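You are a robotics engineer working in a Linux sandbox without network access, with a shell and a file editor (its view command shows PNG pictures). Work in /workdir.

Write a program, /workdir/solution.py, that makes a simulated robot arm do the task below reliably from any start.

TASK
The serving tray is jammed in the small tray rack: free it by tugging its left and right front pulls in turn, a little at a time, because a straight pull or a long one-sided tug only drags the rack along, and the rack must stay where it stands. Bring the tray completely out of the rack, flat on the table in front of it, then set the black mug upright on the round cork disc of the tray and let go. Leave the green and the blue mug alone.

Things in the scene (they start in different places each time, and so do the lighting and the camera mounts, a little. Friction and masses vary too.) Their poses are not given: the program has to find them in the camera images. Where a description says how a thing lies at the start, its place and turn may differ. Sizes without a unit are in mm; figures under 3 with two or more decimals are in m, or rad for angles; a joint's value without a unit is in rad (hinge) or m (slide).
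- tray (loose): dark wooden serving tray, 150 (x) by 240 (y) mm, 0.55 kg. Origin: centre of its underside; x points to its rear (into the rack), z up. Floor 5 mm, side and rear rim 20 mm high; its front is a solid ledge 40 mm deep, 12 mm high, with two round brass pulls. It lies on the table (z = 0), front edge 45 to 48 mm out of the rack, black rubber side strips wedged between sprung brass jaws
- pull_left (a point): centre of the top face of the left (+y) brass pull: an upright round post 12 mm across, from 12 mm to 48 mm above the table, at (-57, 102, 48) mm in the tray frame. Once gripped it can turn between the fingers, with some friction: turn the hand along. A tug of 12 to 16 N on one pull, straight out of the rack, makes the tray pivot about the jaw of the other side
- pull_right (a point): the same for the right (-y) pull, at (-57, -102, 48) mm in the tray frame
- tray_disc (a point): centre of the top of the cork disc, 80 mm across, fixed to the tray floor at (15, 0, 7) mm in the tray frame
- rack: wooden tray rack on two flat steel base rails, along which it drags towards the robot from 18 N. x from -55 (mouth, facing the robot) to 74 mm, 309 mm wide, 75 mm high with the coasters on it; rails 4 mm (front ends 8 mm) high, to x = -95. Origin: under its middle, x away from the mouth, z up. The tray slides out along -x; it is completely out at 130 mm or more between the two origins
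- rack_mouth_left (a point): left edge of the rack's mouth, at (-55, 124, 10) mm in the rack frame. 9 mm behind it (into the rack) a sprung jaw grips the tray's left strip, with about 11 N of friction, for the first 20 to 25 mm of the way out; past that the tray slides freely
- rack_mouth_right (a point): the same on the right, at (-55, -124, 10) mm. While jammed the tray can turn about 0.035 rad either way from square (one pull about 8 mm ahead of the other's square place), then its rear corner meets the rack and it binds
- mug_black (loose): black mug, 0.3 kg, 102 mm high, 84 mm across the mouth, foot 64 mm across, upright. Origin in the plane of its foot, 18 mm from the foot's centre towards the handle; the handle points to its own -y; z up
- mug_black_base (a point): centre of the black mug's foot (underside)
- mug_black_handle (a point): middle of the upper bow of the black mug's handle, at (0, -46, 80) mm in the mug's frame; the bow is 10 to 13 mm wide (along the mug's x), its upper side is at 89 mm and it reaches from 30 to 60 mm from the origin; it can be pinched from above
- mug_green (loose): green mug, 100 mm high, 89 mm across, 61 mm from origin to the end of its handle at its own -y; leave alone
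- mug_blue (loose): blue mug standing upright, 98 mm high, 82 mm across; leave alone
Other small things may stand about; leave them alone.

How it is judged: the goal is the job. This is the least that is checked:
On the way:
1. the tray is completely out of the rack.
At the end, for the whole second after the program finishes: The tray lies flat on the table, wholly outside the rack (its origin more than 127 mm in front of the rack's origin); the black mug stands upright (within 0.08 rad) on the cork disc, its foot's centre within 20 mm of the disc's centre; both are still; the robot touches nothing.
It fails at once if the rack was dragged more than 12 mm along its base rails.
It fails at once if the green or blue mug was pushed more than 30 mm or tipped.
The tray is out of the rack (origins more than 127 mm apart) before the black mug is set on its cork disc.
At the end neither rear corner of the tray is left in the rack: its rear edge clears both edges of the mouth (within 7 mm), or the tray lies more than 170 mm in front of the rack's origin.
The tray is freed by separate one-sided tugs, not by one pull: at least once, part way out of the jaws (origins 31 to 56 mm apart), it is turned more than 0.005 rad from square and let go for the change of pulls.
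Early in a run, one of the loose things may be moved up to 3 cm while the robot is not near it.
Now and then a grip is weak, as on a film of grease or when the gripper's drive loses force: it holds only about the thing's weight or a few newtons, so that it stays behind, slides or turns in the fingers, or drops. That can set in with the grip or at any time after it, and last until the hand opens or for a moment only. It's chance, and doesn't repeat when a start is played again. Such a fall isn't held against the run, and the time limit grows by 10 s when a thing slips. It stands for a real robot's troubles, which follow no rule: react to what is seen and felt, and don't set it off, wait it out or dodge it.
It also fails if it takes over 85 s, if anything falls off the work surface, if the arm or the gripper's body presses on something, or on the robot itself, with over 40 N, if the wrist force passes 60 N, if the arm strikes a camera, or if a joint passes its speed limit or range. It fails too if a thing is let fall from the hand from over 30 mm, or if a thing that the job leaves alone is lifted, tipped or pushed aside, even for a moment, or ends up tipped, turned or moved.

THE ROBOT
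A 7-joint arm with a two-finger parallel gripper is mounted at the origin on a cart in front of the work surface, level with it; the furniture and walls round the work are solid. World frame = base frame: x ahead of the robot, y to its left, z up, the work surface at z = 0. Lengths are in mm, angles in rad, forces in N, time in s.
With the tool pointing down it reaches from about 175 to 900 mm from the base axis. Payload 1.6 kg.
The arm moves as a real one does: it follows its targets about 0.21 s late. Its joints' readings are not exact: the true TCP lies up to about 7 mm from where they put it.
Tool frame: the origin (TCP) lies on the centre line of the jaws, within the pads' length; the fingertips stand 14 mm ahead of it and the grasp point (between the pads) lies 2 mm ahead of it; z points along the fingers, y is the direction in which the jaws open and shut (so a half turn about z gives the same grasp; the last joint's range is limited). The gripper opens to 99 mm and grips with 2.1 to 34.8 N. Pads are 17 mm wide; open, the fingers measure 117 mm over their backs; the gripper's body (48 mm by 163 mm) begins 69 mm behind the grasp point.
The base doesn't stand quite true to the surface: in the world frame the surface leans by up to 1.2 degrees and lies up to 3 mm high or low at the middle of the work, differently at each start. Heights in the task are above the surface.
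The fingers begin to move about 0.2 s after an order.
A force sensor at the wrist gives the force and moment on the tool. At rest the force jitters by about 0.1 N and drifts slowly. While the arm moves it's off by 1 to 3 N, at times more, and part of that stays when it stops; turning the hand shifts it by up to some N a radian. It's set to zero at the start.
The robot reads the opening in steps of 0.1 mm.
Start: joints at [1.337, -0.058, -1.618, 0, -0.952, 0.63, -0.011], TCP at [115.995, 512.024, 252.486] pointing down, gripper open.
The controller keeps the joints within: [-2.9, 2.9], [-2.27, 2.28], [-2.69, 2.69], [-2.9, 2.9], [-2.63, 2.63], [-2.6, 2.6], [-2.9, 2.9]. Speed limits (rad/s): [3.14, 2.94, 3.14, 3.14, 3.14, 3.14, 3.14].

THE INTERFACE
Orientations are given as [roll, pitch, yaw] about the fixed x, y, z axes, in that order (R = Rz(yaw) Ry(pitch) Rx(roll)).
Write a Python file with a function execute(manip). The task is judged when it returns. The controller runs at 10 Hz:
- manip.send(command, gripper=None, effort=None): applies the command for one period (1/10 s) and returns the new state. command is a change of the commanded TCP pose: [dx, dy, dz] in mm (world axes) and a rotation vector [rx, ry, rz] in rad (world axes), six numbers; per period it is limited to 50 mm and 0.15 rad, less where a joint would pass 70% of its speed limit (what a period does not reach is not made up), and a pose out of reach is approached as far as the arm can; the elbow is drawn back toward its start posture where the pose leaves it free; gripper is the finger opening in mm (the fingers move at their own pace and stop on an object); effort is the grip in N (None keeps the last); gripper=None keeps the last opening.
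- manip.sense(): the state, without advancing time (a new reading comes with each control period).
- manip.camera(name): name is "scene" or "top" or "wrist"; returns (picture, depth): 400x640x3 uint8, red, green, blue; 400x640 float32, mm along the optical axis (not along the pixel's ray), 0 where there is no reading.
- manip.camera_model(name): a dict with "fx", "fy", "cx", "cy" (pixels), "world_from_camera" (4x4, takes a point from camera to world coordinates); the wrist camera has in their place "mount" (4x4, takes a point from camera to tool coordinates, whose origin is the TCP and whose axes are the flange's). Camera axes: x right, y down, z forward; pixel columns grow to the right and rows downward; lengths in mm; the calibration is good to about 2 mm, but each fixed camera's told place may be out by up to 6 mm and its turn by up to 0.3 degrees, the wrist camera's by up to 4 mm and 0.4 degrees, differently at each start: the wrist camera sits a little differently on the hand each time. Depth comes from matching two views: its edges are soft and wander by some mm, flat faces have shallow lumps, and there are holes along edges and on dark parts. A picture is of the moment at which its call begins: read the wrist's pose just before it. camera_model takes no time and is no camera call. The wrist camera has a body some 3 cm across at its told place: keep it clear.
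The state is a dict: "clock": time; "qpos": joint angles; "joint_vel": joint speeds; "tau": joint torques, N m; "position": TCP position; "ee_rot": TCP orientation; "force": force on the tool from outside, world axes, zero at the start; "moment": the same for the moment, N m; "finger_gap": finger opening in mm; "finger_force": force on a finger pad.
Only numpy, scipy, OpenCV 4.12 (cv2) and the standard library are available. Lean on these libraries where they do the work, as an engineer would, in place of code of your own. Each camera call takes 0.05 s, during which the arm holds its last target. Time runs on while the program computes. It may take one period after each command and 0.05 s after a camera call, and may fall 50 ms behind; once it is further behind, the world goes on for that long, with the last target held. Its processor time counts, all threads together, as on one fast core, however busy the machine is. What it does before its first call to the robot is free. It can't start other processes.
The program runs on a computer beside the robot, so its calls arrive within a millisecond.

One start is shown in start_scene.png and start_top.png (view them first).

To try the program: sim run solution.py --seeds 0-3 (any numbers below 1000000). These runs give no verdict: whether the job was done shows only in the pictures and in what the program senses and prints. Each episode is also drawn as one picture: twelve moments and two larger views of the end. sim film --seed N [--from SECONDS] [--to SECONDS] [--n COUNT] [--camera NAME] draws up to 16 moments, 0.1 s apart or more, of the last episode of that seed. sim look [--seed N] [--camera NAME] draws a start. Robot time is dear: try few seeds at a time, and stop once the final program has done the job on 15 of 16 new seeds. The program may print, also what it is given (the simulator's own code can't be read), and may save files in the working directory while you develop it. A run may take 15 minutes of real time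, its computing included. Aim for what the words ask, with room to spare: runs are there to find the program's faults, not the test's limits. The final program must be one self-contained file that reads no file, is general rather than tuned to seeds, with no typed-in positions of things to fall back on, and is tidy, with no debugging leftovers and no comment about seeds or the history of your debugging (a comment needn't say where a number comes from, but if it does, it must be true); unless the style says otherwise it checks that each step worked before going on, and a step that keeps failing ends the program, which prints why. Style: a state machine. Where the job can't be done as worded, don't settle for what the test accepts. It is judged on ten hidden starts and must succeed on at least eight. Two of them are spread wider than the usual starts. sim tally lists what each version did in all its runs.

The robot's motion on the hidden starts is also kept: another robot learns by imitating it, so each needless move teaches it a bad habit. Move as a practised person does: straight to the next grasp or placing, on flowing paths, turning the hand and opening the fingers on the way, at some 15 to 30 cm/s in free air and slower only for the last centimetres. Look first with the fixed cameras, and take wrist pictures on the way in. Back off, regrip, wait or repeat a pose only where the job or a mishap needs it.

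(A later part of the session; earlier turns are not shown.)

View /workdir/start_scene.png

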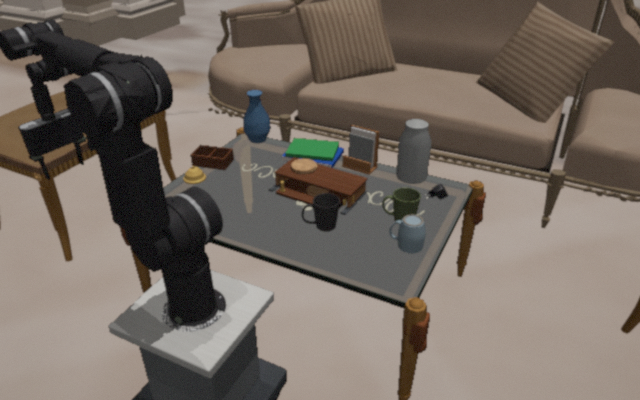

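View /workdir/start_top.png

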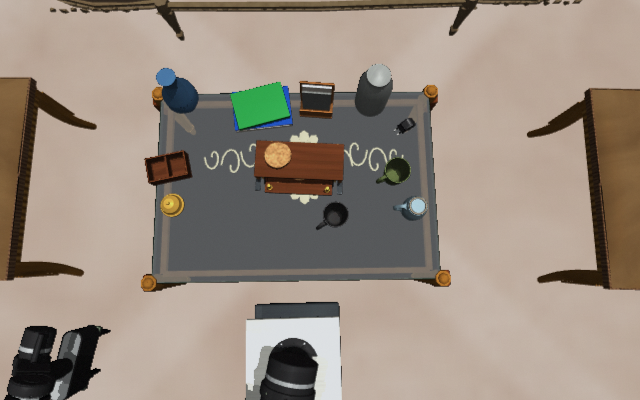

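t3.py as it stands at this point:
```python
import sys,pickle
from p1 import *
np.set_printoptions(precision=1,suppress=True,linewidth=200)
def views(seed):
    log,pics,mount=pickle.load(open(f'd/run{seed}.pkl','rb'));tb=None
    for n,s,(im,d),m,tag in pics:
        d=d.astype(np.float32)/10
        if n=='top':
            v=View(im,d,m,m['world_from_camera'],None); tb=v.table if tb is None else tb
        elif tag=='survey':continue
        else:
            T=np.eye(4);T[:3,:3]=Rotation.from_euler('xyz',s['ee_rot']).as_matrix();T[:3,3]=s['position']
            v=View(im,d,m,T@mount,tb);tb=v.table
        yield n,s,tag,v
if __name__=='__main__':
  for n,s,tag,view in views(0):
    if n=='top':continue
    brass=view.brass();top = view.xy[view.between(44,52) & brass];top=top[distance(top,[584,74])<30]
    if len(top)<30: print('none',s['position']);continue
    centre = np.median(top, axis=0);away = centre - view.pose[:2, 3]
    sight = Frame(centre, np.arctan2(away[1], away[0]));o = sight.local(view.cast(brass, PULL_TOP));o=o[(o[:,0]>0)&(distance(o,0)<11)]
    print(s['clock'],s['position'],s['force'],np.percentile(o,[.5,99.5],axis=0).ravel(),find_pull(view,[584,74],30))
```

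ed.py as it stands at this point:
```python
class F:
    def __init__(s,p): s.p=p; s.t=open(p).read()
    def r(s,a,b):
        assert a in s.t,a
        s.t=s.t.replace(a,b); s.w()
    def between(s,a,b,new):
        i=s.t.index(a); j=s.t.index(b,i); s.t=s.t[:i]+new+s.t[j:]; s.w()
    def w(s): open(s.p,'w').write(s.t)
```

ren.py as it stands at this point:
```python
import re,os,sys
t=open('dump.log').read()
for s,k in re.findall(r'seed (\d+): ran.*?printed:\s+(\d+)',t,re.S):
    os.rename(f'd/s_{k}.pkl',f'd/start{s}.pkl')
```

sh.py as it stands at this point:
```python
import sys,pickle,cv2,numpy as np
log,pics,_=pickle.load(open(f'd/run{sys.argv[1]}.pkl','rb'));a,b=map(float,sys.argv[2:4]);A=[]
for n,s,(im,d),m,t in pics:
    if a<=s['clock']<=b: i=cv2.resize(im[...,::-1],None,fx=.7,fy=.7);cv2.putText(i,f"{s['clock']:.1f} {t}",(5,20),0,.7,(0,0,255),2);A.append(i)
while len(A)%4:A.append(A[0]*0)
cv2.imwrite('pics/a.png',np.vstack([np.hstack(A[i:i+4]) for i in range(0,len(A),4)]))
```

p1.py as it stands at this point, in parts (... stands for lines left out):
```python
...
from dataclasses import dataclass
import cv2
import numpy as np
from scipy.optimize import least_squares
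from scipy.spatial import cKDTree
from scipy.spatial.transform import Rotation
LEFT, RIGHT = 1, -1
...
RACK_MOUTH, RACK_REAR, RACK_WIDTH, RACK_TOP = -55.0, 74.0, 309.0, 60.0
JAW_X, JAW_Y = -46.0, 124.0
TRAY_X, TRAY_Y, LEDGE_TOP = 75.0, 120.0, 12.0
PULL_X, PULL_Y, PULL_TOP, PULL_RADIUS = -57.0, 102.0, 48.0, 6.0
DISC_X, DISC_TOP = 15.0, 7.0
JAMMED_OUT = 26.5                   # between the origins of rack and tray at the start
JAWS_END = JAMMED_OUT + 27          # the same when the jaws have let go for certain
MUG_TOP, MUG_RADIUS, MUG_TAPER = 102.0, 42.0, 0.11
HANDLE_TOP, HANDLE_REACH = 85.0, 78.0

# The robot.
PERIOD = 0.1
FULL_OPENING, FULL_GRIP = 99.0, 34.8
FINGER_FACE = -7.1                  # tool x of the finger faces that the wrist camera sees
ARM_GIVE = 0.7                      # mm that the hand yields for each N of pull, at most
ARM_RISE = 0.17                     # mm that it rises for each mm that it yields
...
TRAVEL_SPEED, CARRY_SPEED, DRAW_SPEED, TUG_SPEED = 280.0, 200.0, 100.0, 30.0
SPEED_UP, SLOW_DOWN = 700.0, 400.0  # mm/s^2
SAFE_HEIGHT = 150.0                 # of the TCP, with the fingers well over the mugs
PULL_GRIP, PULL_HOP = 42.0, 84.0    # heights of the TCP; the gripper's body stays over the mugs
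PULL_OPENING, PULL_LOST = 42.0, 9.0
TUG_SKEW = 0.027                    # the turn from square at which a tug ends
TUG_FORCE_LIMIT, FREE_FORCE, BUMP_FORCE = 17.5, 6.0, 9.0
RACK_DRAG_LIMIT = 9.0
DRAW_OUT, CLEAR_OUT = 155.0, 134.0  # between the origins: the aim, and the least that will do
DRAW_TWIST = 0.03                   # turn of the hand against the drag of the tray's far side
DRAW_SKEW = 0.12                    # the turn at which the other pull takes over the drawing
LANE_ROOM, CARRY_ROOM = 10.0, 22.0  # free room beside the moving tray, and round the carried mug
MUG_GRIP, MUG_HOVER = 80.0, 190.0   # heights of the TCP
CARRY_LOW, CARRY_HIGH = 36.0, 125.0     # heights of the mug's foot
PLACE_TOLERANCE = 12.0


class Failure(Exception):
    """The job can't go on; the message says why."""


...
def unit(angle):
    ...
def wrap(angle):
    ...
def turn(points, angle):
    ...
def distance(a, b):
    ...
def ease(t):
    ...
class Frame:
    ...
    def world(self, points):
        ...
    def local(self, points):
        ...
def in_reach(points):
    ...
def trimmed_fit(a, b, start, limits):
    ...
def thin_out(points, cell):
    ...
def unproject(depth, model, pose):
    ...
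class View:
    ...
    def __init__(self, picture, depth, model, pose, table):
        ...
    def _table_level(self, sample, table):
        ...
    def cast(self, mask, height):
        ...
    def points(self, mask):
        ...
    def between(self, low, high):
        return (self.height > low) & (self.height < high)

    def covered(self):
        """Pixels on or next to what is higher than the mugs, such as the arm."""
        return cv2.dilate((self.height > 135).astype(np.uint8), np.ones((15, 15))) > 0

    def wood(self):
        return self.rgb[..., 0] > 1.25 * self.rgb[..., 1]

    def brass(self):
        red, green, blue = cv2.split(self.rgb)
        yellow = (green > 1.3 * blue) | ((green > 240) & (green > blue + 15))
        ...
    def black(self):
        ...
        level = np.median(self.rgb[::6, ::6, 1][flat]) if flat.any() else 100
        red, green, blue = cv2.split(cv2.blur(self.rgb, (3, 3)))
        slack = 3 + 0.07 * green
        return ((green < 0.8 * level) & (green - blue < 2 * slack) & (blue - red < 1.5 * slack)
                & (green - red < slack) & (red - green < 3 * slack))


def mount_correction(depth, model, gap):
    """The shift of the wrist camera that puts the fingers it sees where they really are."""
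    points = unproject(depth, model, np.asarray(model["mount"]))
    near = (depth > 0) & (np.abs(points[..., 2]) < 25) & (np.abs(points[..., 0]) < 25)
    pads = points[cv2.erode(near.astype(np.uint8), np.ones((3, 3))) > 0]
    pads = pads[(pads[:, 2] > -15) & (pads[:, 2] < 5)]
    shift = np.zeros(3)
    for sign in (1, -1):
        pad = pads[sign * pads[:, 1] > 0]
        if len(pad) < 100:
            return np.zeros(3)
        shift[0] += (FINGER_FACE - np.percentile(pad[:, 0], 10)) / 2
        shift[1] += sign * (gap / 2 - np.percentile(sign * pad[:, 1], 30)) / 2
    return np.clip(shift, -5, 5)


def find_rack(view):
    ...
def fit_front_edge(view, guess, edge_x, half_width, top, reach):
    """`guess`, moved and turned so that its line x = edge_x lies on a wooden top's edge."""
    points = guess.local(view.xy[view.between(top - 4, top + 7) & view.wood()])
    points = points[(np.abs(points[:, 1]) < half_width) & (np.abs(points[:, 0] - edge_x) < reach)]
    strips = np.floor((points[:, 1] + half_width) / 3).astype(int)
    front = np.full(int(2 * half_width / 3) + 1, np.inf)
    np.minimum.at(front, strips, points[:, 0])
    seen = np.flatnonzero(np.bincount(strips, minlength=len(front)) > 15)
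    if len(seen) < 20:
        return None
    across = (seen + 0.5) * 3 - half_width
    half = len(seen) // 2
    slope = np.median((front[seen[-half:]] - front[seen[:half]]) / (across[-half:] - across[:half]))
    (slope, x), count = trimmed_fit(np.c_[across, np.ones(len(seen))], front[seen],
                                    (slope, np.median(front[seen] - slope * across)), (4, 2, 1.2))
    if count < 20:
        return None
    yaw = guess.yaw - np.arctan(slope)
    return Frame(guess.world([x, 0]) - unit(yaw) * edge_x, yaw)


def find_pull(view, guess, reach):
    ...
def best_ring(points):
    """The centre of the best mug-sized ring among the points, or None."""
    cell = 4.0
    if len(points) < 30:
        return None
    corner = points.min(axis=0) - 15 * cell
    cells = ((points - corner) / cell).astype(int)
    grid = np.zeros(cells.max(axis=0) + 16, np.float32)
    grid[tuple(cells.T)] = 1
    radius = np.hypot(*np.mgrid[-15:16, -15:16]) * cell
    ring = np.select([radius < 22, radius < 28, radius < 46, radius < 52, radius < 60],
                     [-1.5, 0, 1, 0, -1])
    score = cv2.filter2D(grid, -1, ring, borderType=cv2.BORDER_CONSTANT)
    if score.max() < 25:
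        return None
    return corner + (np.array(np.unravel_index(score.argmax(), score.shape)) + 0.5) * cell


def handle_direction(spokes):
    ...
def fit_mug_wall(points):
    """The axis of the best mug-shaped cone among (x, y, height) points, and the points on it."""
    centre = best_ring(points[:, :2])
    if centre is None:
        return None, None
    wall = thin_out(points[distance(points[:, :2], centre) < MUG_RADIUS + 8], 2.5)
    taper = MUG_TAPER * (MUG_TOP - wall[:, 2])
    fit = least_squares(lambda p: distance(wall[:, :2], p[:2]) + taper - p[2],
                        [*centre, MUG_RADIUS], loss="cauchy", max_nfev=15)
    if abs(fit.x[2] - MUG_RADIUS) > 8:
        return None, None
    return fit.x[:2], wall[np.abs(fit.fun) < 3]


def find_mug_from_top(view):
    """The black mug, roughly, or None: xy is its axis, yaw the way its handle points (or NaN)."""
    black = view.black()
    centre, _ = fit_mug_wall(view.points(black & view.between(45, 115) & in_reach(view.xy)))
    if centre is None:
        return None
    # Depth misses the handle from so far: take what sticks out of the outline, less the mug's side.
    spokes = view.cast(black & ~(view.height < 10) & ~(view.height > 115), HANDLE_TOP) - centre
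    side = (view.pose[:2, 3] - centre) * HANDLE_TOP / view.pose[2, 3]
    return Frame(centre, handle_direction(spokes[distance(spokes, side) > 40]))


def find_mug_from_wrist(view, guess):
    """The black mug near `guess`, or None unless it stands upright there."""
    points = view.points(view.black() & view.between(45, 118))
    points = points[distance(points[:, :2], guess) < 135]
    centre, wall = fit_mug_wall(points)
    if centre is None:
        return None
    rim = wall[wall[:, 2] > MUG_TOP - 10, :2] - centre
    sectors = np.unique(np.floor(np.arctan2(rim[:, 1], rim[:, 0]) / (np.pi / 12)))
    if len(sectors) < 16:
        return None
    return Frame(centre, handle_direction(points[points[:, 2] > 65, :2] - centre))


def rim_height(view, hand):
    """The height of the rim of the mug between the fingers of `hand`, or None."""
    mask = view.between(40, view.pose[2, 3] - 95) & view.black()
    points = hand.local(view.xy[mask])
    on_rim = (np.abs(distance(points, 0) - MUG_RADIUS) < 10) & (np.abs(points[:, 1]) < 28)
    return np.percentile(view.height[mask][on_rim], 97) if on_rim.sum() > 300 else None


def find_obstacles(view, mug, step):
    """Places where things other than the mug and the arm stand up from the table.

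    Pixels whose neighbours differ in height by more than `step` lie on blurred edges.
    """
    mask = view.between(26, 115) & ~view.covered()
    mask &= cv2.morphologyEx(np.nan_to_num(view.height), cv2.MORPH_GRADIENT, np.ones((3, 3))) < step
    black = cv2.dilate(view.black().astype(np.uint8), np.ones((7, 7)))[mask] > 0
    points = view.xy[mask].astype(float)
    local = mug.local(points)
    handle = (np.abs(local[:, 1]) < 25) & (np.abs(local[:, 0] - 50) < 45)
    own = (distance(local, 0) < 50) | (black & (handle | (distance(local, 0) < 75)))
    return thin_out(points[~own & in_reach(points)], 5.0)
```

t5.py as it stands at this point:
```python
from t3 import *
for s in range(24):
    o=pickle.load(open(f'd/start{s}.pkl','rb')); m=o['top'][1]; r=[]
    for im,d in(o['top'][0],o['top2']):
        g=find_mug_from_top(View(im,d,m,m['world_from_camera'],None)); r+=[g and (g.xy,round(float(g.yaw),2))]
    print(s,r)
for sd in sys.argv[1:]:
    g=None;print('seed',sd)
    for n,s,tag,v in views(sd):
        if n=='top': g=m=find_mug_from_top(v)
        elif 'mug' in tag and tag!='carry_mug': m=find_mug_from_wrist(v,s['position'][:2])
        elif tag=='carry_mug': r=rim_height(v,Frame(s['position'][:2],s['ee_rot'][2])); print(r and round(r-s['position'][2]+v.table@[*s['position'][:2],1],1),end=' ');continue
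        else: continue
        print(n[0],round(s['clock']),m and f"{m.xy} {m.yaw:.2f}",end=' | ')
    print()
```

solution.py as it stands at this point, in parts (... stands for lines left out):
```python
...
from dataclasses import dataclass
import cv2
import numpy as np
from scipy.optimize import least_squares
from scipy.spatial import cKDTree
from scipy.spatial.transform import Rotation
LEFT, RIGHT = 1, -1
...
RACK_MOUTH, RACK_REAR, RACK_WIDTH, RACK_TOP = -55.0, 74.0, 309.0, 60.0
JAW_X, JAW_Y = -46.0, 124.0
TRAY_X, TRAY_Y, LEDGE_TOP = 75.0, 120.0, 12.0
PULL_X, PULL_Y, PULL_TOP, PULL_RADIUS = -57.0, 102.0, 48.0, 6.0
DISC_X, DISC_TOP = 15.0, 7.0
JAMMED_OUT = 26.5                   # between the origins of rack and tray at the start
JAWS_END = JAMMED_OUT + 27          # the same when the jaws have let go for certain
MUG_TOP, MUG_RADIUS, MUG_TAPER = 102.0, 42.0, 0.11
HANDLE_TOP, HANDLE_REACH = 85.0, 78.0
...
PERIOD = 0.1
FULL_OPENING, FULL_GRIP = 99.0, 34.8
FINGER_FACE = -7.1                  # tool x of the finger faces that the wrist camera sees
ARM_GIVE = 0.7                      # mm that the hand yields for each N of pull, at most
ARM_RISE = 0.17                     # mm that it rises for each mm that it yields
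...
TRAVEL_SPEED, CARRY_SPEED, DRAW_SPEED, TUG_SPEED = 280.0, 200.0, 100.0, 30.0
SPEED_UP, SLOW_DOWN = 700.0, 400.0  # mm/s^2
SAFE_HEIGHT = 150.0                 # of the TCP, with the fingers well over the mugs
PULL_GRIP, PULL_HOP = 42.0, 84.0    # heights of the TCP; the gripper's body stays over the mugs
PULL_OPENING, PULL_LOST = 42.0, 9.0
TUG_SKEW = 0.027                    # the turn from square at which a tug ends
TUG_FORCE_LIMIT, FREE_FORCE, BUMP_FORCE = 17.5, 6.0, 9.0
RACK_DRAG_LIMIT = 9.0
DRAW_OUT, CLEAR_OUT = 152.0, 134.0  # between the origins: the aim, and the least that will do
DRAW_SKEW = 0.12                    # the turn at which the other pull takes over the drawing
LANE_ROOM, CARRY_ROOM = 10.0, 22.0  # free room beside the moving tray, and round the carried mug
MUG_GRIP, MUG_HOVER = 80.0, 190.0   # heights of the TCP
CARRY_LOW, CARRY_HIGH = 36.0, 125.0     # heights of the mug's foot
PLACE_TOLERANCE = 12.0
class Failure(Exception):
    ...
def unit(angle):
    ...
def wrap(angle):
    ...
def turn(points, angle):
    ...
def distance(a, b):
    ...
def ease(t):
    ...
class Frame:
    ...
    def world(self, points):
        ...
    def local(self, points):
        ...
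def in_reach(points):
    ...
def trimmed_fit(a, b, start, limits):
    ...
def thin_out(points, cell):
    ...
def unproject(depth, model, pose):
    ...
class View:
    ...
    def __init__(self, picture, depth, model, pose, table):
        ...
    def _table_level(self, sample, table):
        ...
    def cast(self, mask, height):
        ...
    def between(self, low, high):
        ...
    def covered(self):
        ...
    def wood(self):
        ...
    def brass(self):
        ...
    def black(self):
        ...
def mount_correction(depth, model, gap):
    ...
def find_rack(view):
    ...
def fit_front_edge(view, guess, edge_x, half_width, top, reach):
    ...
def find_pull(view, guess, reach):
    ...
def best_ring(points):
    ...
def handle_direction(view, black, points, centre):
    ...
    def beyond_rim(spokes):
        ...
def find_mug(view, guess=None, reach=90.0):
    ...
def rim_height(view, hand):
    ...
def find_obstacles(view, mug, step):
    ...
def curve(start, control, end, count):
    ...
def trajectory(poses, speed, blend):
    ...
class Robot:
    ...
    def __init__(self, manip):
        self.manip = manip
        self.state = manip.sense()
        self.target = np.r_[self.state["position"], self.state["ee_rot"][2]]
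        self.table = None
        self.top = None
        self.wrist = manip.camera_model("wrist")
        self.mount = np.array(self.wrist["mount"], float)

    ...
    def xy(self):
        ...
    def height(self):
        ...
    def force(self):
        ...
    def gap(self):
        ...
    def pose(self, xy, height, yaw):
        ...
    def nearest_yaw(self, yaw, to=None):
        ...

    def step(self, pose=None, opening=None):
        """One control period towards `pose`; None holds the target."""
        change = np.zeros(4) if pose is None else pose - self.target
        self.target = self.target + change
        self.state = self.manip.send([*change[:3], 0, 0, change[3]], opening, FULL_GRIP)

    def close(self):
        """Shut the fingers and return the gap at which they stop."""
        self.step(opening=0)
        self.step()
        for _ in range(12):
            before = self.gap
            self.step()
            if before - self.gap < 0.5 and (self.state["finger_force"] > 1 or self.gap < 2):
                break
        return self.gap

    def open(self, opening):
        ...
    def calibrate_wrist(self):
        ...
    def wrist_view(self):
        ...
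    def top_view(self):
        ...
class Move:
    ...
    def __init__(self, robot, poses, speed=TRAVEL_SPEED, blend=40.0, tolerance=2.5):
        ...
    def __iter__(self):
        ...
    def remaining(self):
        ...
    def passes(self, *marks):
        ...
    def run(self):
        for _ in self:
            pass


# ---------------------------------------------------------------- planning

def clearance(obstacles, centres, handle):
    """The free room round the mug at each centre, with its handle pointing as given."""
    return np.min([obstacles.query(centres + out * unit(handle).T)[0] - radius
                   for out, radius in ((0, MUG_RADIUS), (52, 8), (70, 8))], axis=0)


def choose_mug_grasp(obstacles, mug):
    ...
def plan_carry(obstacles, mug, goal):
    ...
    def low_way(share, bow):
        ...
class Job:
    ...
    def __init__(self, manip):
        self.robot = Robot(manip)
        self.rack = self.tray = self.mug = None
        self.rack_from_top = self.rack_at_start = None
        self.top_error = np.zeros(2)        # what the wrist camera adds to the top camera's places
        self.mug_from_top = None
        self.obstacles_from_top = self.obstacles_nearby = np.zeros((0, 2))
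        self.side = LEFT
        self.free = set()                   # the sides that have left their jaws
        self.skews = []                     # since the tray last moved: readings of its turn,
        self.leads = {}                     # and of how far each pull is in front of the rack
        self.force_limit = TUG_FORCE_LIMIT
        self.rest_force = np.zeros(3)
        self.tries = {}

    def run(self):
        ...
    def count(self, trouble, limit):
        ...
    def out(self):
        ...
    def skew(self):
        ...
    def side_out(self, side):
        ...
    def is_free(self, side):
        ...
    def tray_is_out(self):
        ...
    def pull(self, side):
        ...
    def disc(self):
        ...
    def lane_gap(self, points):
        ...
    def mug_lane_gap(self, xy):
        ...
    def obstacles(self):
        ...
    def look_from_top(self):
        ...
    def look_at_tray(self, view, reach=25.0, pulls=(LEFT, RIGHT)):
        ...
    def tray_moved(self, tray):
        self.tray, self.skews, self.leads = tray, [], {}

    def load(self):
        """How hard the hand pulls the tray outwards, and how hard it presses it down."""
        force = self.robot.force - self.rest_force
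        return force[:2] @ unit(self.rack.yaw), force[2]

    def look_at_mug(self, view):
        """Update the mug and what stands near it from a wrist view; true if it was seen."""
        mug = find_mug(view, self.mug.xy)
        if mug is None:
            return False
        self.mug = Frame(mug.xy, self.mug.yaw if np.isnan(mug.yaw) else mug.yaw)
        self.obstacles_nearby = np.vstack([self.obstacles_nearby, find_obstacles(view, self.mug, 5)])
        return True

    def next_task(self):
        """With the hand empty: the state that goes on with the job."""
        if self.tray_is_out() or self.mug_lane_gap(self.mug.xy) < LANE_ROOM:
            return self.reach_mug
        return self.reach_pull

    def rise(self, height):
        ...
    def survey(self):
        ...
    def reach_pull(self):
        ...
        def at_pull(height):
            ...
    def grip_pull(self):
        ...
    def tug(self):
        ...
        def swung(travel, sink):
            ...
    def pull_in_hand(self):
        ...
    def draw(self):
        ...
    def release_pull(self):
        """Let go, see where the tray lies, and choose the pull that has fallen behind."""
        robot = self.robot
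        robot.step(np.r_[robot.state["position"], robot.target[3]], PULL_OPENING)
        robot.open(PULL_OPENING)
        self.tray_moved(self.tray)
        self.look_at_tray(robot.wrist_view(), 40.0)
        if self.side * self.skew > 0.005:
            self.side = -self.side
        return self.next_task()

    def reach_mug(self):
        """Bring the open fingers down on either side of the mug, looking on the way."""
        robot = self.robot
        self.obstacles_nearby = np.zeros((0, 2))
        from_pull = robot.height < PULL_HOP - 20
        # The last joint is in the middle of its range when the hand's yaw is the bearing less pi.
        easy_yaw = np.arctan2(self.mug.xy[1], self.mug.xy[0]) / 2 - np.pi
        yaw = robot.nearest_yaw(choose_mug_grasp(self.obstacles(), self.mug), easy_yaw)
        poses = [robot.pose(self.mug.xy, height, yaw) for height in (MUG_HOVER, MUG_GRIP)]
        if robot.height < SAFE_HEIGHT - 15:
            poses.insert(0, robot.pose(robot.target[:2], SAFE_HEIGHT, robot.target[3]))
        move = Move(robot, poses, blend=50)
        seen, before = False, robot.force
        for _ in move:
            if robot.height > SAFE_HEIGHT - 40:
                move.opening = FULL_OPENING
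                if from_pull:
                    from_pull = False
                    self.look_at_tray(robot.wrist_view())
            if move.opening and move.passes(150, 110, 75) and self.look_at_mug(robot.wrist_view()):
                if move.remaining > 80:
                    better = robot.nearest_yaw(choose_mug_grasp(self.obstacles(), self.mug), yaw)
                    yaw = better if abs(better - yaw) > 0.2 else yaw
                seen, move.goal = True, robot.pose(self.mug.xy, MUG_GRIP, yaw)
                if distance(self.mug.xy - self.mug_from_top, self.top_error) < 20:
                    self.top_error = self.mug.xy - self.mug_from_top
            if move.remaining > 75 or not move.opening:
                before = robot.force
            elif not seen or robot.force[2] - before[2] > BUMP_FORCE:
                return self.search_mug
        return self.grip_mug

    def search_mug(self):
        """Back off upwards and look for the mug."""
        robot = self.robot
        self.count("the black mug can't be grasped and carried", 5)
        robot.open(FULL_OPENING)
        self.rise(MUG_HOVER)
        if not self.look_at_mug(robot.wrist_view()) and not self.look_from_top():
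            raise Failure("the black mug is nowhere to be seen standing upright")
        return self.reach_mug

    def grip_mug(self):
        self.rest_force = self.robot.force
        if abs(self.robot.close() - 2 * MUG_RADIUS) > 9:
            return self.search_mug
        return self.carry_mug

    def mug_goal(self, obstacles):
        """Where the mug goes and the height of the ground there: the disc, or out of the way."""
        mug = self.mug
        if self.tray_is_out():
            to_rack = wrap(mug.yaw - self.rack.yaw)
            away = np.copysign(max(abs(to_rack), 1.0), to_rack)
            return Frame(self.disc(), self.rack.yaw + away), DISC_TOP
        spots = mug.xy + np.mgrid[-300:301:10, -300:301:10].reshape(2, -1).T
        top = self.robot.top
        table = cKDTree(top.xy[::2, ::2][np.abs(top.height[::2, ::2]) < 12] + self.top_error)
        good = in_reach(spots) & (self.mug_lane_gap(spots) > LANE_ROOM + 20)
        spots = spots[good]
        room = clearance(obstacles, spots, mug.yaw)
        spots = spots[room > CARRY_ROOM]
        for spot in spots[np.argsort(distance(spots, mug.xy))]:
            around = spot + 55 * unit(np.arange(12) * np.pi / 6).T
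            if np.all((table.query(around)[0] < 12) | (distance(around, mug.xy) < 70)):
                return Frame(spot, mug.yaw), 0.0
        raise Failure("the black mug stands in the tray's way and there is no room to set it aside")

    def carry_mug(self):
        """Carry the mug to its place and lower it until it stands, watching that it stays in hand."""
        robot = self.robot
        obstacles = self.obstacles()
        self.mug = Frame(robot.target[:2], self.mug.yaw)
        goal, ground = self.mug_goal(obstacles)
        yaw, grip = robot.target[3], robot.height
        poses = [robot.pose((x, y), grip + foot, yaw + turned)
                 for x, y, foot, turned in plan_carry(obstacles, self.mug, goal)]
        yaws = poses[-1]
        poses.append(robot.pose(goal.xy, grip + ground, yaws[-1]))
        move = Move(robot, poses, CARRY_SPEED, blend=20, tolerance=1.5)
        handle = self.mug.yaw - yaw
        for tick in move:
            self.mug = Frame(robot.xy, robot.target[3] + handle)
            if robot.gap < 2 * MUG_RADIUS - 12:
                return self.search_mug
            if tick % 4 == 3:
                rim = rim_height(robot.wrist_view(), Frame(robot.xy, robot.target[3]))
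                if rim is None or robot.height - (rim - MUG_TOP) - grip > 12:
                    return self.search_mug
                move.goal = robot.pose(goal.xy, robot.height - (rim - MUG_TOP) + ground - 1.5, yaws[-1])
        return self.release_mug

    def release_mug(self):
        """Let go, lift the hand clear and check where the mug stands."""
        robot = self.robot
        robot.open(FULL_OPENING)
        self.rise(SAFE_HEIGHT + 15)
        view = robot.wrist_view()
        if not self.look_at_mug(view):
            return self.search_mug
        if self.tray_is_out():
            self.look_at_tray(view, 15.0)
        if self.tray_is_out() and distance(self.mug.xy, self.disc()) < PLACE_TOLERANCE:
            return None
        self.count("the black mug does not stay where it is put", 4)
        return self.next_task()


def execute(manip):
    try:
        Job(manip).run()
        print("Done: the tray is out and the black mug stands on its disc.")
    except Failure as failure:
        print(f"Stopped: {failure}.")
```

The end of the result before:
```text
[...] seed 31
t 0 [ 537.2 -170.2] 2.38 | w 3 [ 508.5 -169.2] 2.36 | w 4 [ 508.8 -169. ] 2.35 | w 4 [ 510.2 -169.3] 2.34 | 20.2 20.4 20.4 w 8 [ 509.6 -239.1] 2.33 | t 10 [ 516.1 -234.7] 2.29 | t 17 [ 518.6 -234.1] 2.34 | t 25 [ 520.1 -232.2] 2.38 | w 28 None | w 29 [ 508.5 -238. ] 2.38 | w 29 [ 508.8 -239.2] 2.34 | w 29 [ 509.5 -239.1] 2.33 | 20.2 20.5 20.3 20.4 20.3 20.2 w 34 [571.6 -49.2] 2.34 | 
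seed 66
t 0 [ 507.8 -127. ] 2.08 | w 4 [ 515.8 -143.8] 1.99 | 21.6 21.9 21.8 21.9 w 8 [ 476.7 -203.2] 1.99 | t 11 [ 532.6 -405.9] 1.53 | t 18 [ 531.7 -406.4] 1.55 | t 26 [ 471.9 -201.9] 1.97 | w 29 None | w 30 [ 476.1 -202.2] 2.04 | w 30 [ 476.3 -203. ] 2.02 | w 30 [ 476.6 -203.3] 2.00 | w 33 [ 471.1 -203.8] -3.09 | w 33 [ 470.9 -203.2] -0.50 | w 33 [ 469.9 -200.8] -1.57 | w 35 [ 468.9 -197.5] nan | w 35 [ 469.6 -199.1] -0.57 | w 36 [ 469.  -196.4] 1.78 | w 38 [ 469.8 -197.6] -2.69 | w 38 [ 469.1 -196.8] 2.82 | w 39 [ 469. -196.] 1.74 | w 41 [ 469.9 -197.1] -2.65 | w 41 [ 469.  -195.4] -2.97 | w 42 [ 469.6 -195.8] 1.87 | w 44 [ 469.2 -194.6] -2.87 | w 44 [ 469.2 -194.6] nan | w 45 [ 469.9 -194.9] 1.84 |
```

```bash
cd /workdir; python3 - <<'E'
from t3 import *
A=[]
V=[v for n,s,tag,v in views(66) if n=='top']
for s in (0,11,20,23,13):
    o=pickle.load(open(f'd/start{s}.pkl','rb')); m=o['top'][1];V.append(View(*o['top'][0],m,m['world_from_camera'],None))
for v in V[1:]:
    i=v.rgb.astype(np.uint8)[...,::-1].copy();j=i.copy();j[v.black()&v.between(45,115),2]=255;A.append(cv2.resize(np.vstack([i[130:260,290:450],j[130:260,290:450]]),None,fx=2.5,fy=2.5,interpolation=0))
cv2.imwrite('pics/a.png',np.vstack([np.hstack(A[:4]),np.hstack(A[4:])]))
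E
```

View /workdir/pics/a.png

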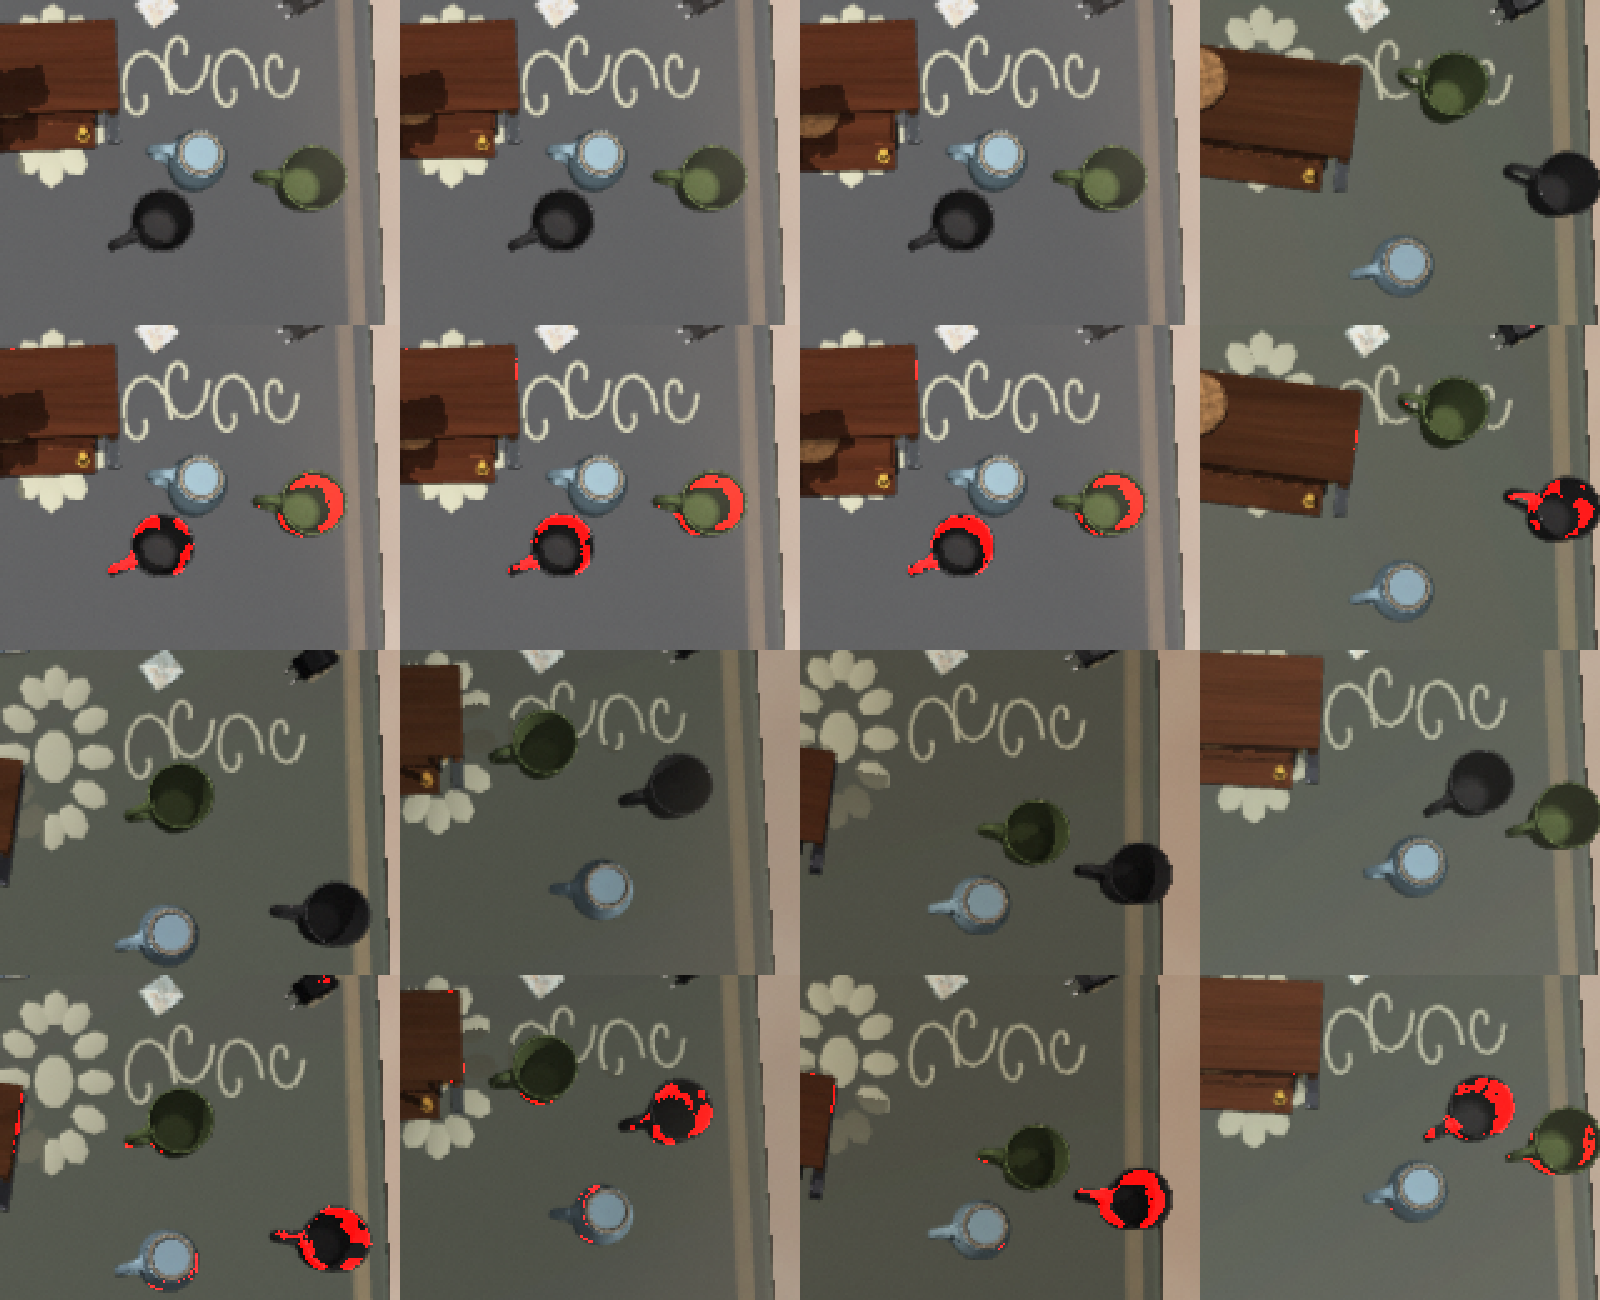

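```bash
cd /workdir; python3 - <<'E'
from ed import F
a=F('p1.py');b=F('p2.py')
a.between('        slack = 3','\n\ndef mount_corr','''        slack = 2.5 + 0.035 * green
        return ((green < 0.85 * level) & (green - (red + blue) / 2 < slack)
                & (blue - red < 2.5 * slack) & (red - green < 3 * slack))
''')
a.between('def find_mug_from_top','    # Depth misses','''def find_mug_from_top(view, guess=None):
    """The black mug, roughly, or None: xy is its axis, yaw the way its handle points (or NaN)."""
    black = view.black() & ~view.covered() & ~(view.height < -30)
    tall = view.between(45, 115) & in_reach(view.xy)
    if guess is not None:
        tall &= distance(view.xy, guess) < 100
    # Depth has many holes on it, so it is picked out as the fullest black disc on something tall.
    size = int(MUG_RADIUS * view.model["fx"] / (view.pose[2, 3] - MUG_TOP)) * 2 + 1
    disc = cv2.getStructuringElement(cv2.MORPH_ELLIPSE, (size, size))
    share, support = (cv2.filter2D(mask.astype(np.float32), -1, disc / disc.sum())
                      for mask in (black, black & tall))
    share[support < 0.08] = 0
    if share.max() < 0.55:
        return None
    centre = view.cast(share == share.max(), HANDLE_TOP)[0]
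    points = view.points(black & tall)
    axis = fit_mug_wall(points[distance(points[:, :2], centre) < MUG_RADIUS + 15])
    if axis is not None and distance(axis, centre) < 12:
        centre = axis
''')
a.r('points, and the points on it.','points, or None.')
a.r('return None, None','return None'); a.r('return fit.x[:2], wall[np.abs(fit.fun) < 3]','return fit.x[:2]')
a.between('def find_mug_from_wrist','def rim_height','''def find_mug_from_wrist(view, guess, reach=135.0):
    """The black mug near `guess`, or None unless it stands there with its rim level."""
    points = view.points(view.black() & view.between(45, 135))
    points = points[distance(points[:, :2], guess) < reach]
    centre = fit_mug_wall(points)
    if centre is None:
        return None
    spokes = points[:, :2] - centre
    on_wall = np.abs(distance(spokes, 0) - MUG_RADIUS) < 5
    sectors = np.floor(np.arctan2(spokes[on_wall, 1], spokes[on_wall, 0]) / (np.pi / 12))
    tops = np.array([np.percentile(points[on_wall, 2][sectors == sector], 85)
                     for sector in np.unique(sectors)])
    rim = np.median(tops) if len(tops) else 0.0
    if np.sum(np.abs(tops - rim) < 3.5) < 16 or abs(rim - MUG_TOP) > 12:
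        return None
    return Frame(centre, handle_direction(spokes[(points[:, 2] > 65) & (points[:, 2] < rim)]))


def find_toppled_mug(view, guess, reach):
    """The mug lying or leaning near `guess`, or None.

    Returns the middle of its mouth as a frame that points the way it leans, and that point's height.
    """
    points = view.points(view.black() & view.between(12, 135) & ~view.covered() & view.smooth(6))
    points = thin_out(points[distance(points[:, :2], guess) < reach], 5.0)
    if len(points) < 150:
        return None
    middle = points[cKDTree(points).query_ball_point(points, 50, return_length=True).argmax(), :2]
    points = points[distance(points[:, :2], middle) < 95]

    def place(p):
        """Each point's depth below the mouth and its distance from the wall."""
        axis = np.r_[np.sin(p[4]) * unit(p[3]), np.cos(p[4])]
        depth = (p[:3] - points) @ axis
        radius = distance(points + np.outer(depth, axis), p[:3])
        return depth, radius - (MUG_RADIUS - 0.5 - MUG_TAPER * depth), axis

    def misfit(p):
        depth, off, _ = place(p)
        return np.r_[off, depth - np.clip(depth, 0, MUG_TOP)]

    starts = [[*(middle + 45 * np.sin(tilt) * unit(way)), mouth_height(tilt), way, tilt]
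              for tilt in (0.6, 1.5) for way in np.arange(6) * np.pi / 3]
    fit = min((least_squares(misfit, start, loss="soft_l1", x_scale=[1, 1, 1, 0.02, 0.02], max_nfev=25)
               for start in starts), key=lambda result: result.cost).x
    depth, off, axis = place(fit)
    if np.mean(np.abs(off) < 3) < 0.6 or axis[2] < -0.3:
        return None
    mouth = fit[:3] - axis * np.percentile(depth[np.abs(off) < 3], 1)
    return Frame(mouth[:2], np.arctan2(axis[1], axis[0])), mouth[2], np.arccos(axis[2])


def mouth_height(tilt):
    return FOOT_RADIUS * np.sin(tilt) + MUG_TOP * np.cos(tilt)


''')
a.r("that points the way it leans, and that point's height.","that points the way it leans, that point's height,\n    and the mug's tilt.")
a.r('MUG_TOP, MUG_RADIUS, MUG_TAPER = 102.0, 42.0, 0.11','MUG_TOP, MUG_RADIUS, MUG_TAPER, FOOT_RADIUS = 102.0, 42.0, 0.11, 32.0')
a.r('''    mask = view.between(26, 115) & ~view.covered()
    mask &= cv2.morphologyEx(np.nan_to_num(view.height), cv2.MORPH_GRADIENT, np.ones((3, 3))) < step
''','''    mask = view.between(26, 115) & ~view.covered() & view.smooth(step)
''')
a.r('''table.

    Pixels whose neighbours differ in height by more than `step` lie on blurred edges.
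    """''','table."""')
a.r('''    def wood(self)''','''    def smooth(self, step):
        """Pixels away from blurred edges: their neighbours differ in height by less than `step`."""
        heights = np.nan_to_num(self.height)
        return cv2.morphologyEx(heights, cv2.MORPH_GRADIENT, np.ones((3, 3))) < step

    def wood(self)''')
a.r('MUG_GRIP, MUG_HOVER = 80.0, 190.0   # heights of the TCP','MUG_GRIP, MUG_HOVER, SEARCH_HEIGHT = 78.0, 190.0, 230.0     # heights of the TCP\nMUG_SLIDE = 8.0                     # how far the mug may slide in the fingers without a regrip\nPIVOT_GRIP = 8.0                    # light enough for the mug to swing between the pads')
b.r('''        self.table = None
''','''        self.effort = FULL_GRIP
        self.table = None
''')
b.r('opening, FULL_GRIP)','opening, self.effort)')
b.r('''    def close(self):
        """Shut the fingers and return the gap at which they stop."""
''','''    def close(self, effort=FULL_GRIP):
        """Shut the fingers and return the gap at which they stop."""
        self.effort = effort
''')
b.r('find_mug_from_top(view)','find_mug_from_top(view, self.mug and self.mug.xy)')
b.r('def look_at_mug(self, view):','def look_at_mug(self, view, reach=135.0):')
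b.r('find_mug_from_wrist(view, self.mug.xy)','find_mug_from_wrist(view, self.mug.xy, reach)')
b.between('    def search_mug','    def grip_mug','''    def search_mug(self):
        """With the mug not in hand: back off upwards and see how it stands or lies."""
        robot = self.robot
        self.count("the black mug can't be grasped and carried", 6)
        robot.open(FULL_OPENING)
        self.rise(SEARCH_HEIGHT)
        self.obstacles_nearby = np.zeros((0, 2))
        last = None
        for _ in range(12):
            view = robot.wrist_view()
            if self.look_at_mug(view, 250.0):
                self.look_at_tray(view, 15.0)
                return self.next_task()
            self.toppled = find_toppled_mug(view, self.mug.xy, 250.0)
            if self.toppled and last and distance(self.toppled[0].xy, last[0].xy) < 2:
                return self.stand_mug_up
            last = self.toppled
            robot.step()
        raise Failure("the black mug is not to be seen, or lies in a way that it can't be taken up")

    def stand_mug_up(self):
        """Pinch the toppled mug lightly across its mouth and swing it up about the edge of its foot."""
        robot = self.robot
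        mouth, height, tilt = self.toppled
        yaw = robot.nearest_yaw(mouth.yaw, easy_yaw(mouth.xy))
        down = [robot.pose(mouth.xy, height + above, yaw) for above in (110, 2)]
        before = robot.force
        for _ in Move(robot, down, CARRY_SPEED):
            if robot.force[2] - before[2] > BUMP_FORCE:
                return self.search_mug
        if abs(robot.close(PIVOT_GRIP) - 2 * MUG_RADIUS) < 9:
            tilts = np.linspace(tilt, 0, 8)
            leans = MUG_TOP * np.sin(tilts) - FOOT_RADIUS * np.cos(tilts)
            places = mouth.world(np.c_[leans - leans[0], 0 * leans])
            on_tray = np.all(np.abs(self.tray.local(places[-1])) < [TRAY_X, TRAY_Y])
            grounds = np.linspace(height - mouth_height(tilt), DISC_TOP if on_tray else 0, len(tilts))
            Move(robot, [robot.pose(xy, level + 3, yaw)
                         for xy, level in zip(places, grounds + mouth_height(tilts))], DRAW_SPEED).run()
        self.mug = Frame(robot.xy, self.mug.yaw)
        return self.search_mug

''')
b.between('        # The last joint is in','        yaw = robot.nearest','')
b.r('self.mug), easy_yaw)','self.mug), easy_yaw(self.mug.xy))')
b.r('def clearance(','''def easy_yaw(xy):
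    """The hand's turn that keeps the last joint near mid-range between there and straight ahead."""
    return np.arctan2(xy[1], xy[0]) / 2 - np.pi


def clearance(''')
b.r('''        self.rest_force = self.robot.force
        if abs(self.robot.close()''','''        if abs(self.robot.close()''')
b.r('self.rack = self.tray = self.mug = None','self.rack = self.tray = self.mug = self.toppled = None')
b.r('''        if self.tray_is_out() or self.mug_lane''','''        if self.tray_is_out() and distance(self.mug.xy, self.disc()) < PLACE_TOLERANCE:
            return None
        if self.tray_is_out() or self.mug_lane''')
b.between('    def carry_mug','\n\ndef execute','''    def carry_mug(self):
        """Carry the mug to its place and lower it until it stands, watching that it stays in hand."""
        robot = self.robot
        obstacles = self.obstacles()
        start = Frame(robot.target[:2], self.mug.yaw)
        goal, ground = self.mug_goal(obstacles)
        yaw, grip = robot.target[3], robot.height
        poses = [robot.pose((x, y), grip + foot, yaw + turned)
                 for x, y, foot, turned in plan_carry(obstacles, start, goal)]
        end_yaw = poses[-1][3]
        move = Move(robot, poses + [robot.pose(goal.xy, grip + ground - SET_DOWN, end_yaw)],
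                    CARRY_SPEED, blend=20, tolerance=1.5)
        for tick in move:
            self.mug = Frame(robot.xy, start.yaw + robot.target[3] - yaw)
            if robot.gap < MUG_LOST:
                robot.halt(FULL_OPENING)
                return self.search_mug
            if tick % 3 or not tick:
                continue
            rim = rim_height(robot.wrist_view(), Frame(robot.xy, robot.target[3]))
            if rim is None:
                continue
            hang = robot.height - rim + MUG_TOP
            move.goal = robot.pose(goal.xy, hang + ground - SET_DOWN, end_yaw)
            if hang - grip > MUG_SLIDE:
                # It is sliding: stand it on the table for a new grip if there is room below.
                spot = start.xy if distance(robot.target[:2], start.xy) < 30 else robot.target[:2]
                if spot is start.xy or (clearance(obstacles, spot, self.mug.yaw) > CARRY_ROOM
                                        and self.lane_gap(spot) > MUG_RADIUS + 5):
                    down = [robot.pose(spot, level, robot.target[3])
                            for level in (max(robot.height, hang), hang - SET_DOWN)]
                    Move(robot, down, CARRY_SPEED, blend=10, tolerance=1.5).run()
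                    self.mug = Frame(spot, self.mug.yaw)
                    break
        return self.release_mug

    def release_mug(self):
        """Let go, lift the hand clear and check where the mug stands."""
        robot = self.robot
        robot.open(FULL_OPENING)
        self.rise(SAFE_HEIGHT + 20)
        self.count("the black mug does not stay in the hand or where it is put", 6)
        view = robot.wrist_view()
        if not self.look_at_mug(view):
            return self.search_mug
        if self.tray_is_out():
            self.look_at_tray(view, 15.0)
        return self.next_task()
''')
a.r('PLACE_TOLERANCE','MUG_LOST = 72.0                     # finger gap\nSET_DOWN = 1.5                      # how far past touching the mug is lowered\nPLACE_TOLERANCE')
b.r('robot.step(np.r_[robot.state["position"], robot.target[3]], PULL_OPENING)','robot.halt(PULL_OPENING)')
b.r('''    def close(self''','''    def halt(self, opening=None):
        """Take the target back to where the hand is, which also takes the strain off the arm."""
        self.step(np.r_[self.state["position"], self.target[3]], opening)

    def close(self''')
t=F('t5.py');t.r("        else: continue\n","        else: continue\n        if m is None and n=='wrist' and tag=='search_mug': import time;t0=time.process_time();print('TOPPLED',find_toppled_mug(v,s['position'][:2],250),time.process_time()-t0)\n")
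E
export OMP_NUM_THREADS=1; python3 t5.py 0 1 2 3 4 5 31 66 | sed 's/array//g'; python3 - <<'E'
from t3 import *
import re,time
R=[]
for p in re.findall(r'/workdir/\S+png',open('look.log').read()):
    v=View.__new__(View);v.rgb=cv2.imread(p)[...,::-1].astype(np.float32);v.height=np.full((400,640),50.);v.height[220:260,180:420]=0
    k=cv2.getStructuringElement(2,(25,25));sh=cv2.filter2D(v.black().astype(np.float32),-1,k/k.sum())[140:280,300:450].copy()
    a=sh.max();r,c=np.unravel_index(sh.argmax(),sh.shape);cv2.circle(sh,(int(c),int(r)),28,0,-1);R.append((round(float(a),2),round(float(sh.max()),2)))
print(R)
o=pickle.load(open(f'd/start0.pkl','rb')); m=o['top'][1];t=time.process_time();v=View(*o['top'][0],m,m['world_from_camera'],None);g=find_mug_from_top(v,np.array([540,-460.]));find_obstacles(v,g,np.inf);print(time.process_time()-t)
E
```

```text
0 [(([ 543.2, -457.7]), 1.29), (([ 541.5, -459.4]), 1.29)]
1 [(([ 416.5, -375.8]), 1.69), (([ 412.9, -377.8]), 1.63)]
2 [(([ 659.7, -265.2]), 1.56), (([ 660.4, -267.2]), 1.51)]
3 [(([ 388.9, -236.8]), 1.47), (([ 391.5, -236.6]), 1.49)]
4 [(([ 579.1, -309.4]), 1.6), (([ 581.1, -310. ]), 1.6)]
5 [(([ 368.8, -282.8]), 1.43), (([ 370.5, -284.3]), 1.48)]
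6 [(([ 532.2, -257.2]), 1.96), (([ 530.7, -255.9]), 1.96)]
7 [(([ 350.8, -330.5]), 1.38), (([ 351.3, -330.8]), 1.4)]
8 [(([ 448.3, -334.6]), 1.53), (([ 448.3, -334.5]), 1.53)]
9 [(([ 505.7, -380.6]), 1.59), (([ 506.7, -377.7]), 1.54)]
10 [(([ 416.9, -200. ]), 1.41), (([ 415.2, -200.1]), 1.41)]
11 [(([ 437.9, -422.8]), 1.53), (([ 435.9, -419.5]), 1.47)]
12 [(([ 509.7, -175.3]), 1.72), (([ 509.6, -172.7]), 1.72)]
13 [(([ 579.5, -350.8]), 2.03), (([ 580.7, -349.7]), 2.07)]
14 [(([ 366.4, -357. ]), 1.28), (([ 368.3, -358.9]), 1.29)]
15 [(([ 390.3, -349.2]), 1.66), (([ 388.6, -351.5]), 1.64)]
16 [(([ 486.2, -232.2]), 1.66), (([ 478.5, -230.8]), 1.55)]
17 [(([ 440.4, -444. ]), 1.55), (([ 438.3, -443.4]), 1.54)]
18 [(([ 488.8, -247.3]), 1.84), (([ 487.9, -246.1]), 1.84)]
19 [(([ 453.4, -358. ]), 1.66), (([ 451.8, -361. ]), 1.65)]
20 [(([ 582.7, -381.1]), 1.78), (([ 585.5, -379.9]), 1.78)]
21 [(([ 458.3, -363.1]), 1.79), (([ 459.8, -363. ]), 1.82)]
22 [(([ 580.8, -370.7]), 1.72), (([ 581.7, -370.4]), 1.77)]
23 [(([ 474.5, -459.8]), 1.46), (([ 473.7, -464. ]), 1.42)]
seed 0
t 0 [ 543.8 -461.2] 1.30 | t 4 [ 547.4 -478. ] 1.30 | t 14 [ 547.7 -477.5] 1.30 | t 21 [ 546.1 -476.7] 1.30 | t 29 [ 547.6 -474.9] 1.35 | w 32 None | w 34 None | w 35 [ 538.4 -478.4] 1.19 | w 35 [ 538.5 -478.6] 1.21 | 22.0 22.0 21.9 22.0 21.9 21.9 21.9 21.9 22.0 w 41 [516. -17.] 1.19 | 
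seed 1
t 0 [ 413.2 -376.7] 1.64 | t 3 [ 438.9 -388.9] 1.67 | t 11 [ 436.9 -386.7] 1.65 | t 13 [ 438.9 -387.4] 1.67 | t 21 [ 436.9 -386. ] 1.65 | w 24 None | w 26 [ 436.3 -391.6] 1.68 | w 27 [ 437.1 -391.8] 1.66 | w 27 [ 437.3 -392.1] 1.68 | 19.9 20.0 20.0 20.0 20.0 19.9 19.8 19.8 19.9 w 34 [521.7  96.5] 1.68 | 
seed 2
t 0 [ 653.5 -267.4] 1.41 | t 4 [ 673.7 -255.1] 1.44 | t 13 [ 671.8 -256.9] 1.47 | t 20 [ 673.4 -256.9] 1.49 | w 24 None | w 25 [ 661.9 -263.9] 1.33 | w 25 [ 663.  -262.7] 1.37 | w 26 [ 663.3 -262.7] 1.37 | 10.3 10.3 10.3 10.4 10.3 10.2 10.2 10.2 10.3 w 32 [437.4 -23.4] 1.28 | 
seed 3
t 0 [ 393.8 -241.7] 1.55 | t 4 [ 416.3 -251.7] 1.55 | t 11 [ 416.1 -248.9] 1.55 | t 13 [ 417.4 -247.8] 1.60 | t 20 [ 414.3 -251.5] 1.53 | w 23 None | w 25 [ 410.  -242.9] 1.56 | w 25 [ 410.9 -242.6] 1.55 | w 26 [ 411.3 -243.2] 1.54 | 20.2 20.2 20.3 20.3 20.2 20.0 w 31 [546.7  40.2] 1.55 | 
seed 4
t 0 [ 580.9 -307.8] 1.60 | t 4 [ 597.4 -317.4] 1.60 | t 13 [ 595.9 -318.2] 1.59 | t 15 [ 596.6 -318.3] 1.60 | t 22 [ 596.5 -316.9] 1.60 | w 26 None | w 28 [ 598.9 -320.7] 1.54 | w 28 [ 599.3 -320.5] 1.54 | w 28 [ 599.8 -320.4] 1.55 | 21.1 21.1 21.2 21.1 21.1 21.1 20.9 20.7 19.8 w 34 [555.4  94.2] 1.55 | 
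seed 5
t 0 [ 369.2 -284.3] 1.46 | t 3 [ 368.3 -280.2] 1.43 | t 10 [ 344.4 -268.4] 1.42 | t 12 [ 347.1 -272.3] 1.52 | t 19 [ 344.8 -273.7] 1.48 | w 23 None | w 24 None | w 25 [ 342.8 -274.2] 1.46 | w 25 [ 342.8 -274.2] 1.46 | 21.8 21.6 21.6 21.7 21.6 21.3 21.4 w 30 [428.8 115.5] 1.48 | 
seed 31
t 0 [ 537.2 -170.2] 2.38 | w 3 [ 508.5 -169.2] 2.36 | w 4 [ 508.8 -169. ] 2.35 | w 4 [ 510.2 -169.3] 2.34 | 20.2 20.4 20.4 w 8 [ 509.6 -239.1] 2.33 | t 10 [ 518.7 -233.2] 2.34 | t 17 [ 518.6 -234.1] 2.34 | t 25 [ 520.2 -232.3] 2.38 | w 28 None | w 29 [ 508.5 -238. ] 2.38 | w 29 [ 508.8 -239.2] 2.34 | w 29 [ 509.5 -239.1] 2.33 | 20.2 20.5 20.3 20.4 20.3 20.2 w 34 [571.6 -49.2] 2.34 | 
seed 66
t 0 [ 507.8 -127. ] 2.09 | w 4 [ 515.8 -143.8] 1.99 | 21.6 21.9 21.8 21.9 w 8 [ 476.7 -203.2] 1.99 | t 11 [ 475.6 -201.6] 2.03 | t 18 [ 475.3 -202.4] 2.02 | t 26 [ 471.8 -201.8] 1.97 | w 29 None | w 30 [ 476.1 -202.2] 2.04 | w 30 [ 476.3 -203. ] 2.02 | w 30 [ 476.7 -203.3] 2.00 | TOPPLED (Frame(xy=([ 465.3, -194.3]), yaw=np.float64(2.1042113385983585)), np.float64(101.44943831617465), np.float64(0.5191525247437562)) 0.16960969100000067
w 33 None | w 33 None | w 33 None | TOPPLED (Frame(xy=([ 464.5, -189.7]), yaw=np.float64(2.1090739997347714)), np.float64(101.43948383614455), np.float64(0.5272991441418741)) 0.16488839300000002
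w 35 None | w 35 None | w 36 None | TOPPLED (Frame(xy=([ 464.5, -188.5]), yaw=np.float64(2.1020352422931845)), np.float64(101.84214057355811), np.float64(0.5187338311829418)) 0.17792647000000006
w 38 None | w 38 None | w 39 None | TOPPLED (Frame(xy=([ 464. , -187.6]), yaw=np.float64(2.1151858294087367)), np.float64(101.88070581814294), np.float64(0.5184359640748883)) 0.1620791490000002
w 41 None | w 41 None | w 42 None | TOPPLED (Frame(xy=([ 464.1, -185.9]), yaw=np.float64(2.1131750509370053)), np.float64(101.4767494244962), np.float64(0.5221724806229179)) 0.17740960300000008
w 44 None | w 44 None | w 45 None | 
[(1.0, 0.25), (1.0, 0.27), (1.0, 0.19), (1.0, 0.18), (1.0, 0.2), (1.0, 0.37), (1.0, 0.22), (1.0, 0.19), (1.0, 0.21), (1.0, 0.38), (1.0, 0.33), (1.0, 0.19), (1.0, 0.26), (1.0, 0.34), (1.0, 0.26), (1.0, 0.1), (1.0, 0.25), (1.0, 0.35), (1.0, 0.33), (1.0, 0.19), (1.0, 0.23), (1.0, 0.29), (1.0, 0.19), (1.0, 0.19), (1.0, 0.34), (1.0, 0.31), (1.0, 0.28), (1.0, 0.19), (1.0, 0.16), (1.0, 0.17), (1.0, 0.23), (1.0, 0.19), (1.0, 0.18), (1.0, 0.35), (1.0, 0.23), (1.0, 0.29), (1.0, 0.18), (1.0, 0.11), (1.0, 0.28), (1.0, 0.37), (1.0, 0.34), (1.0, 0.14), (1.0, 0.14), (1.0, 0.24), (1.0, 0.4), (1.0, 0.22), (1.0, 0.16), (1.0, 0.23)]
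0.05403980400000008
```

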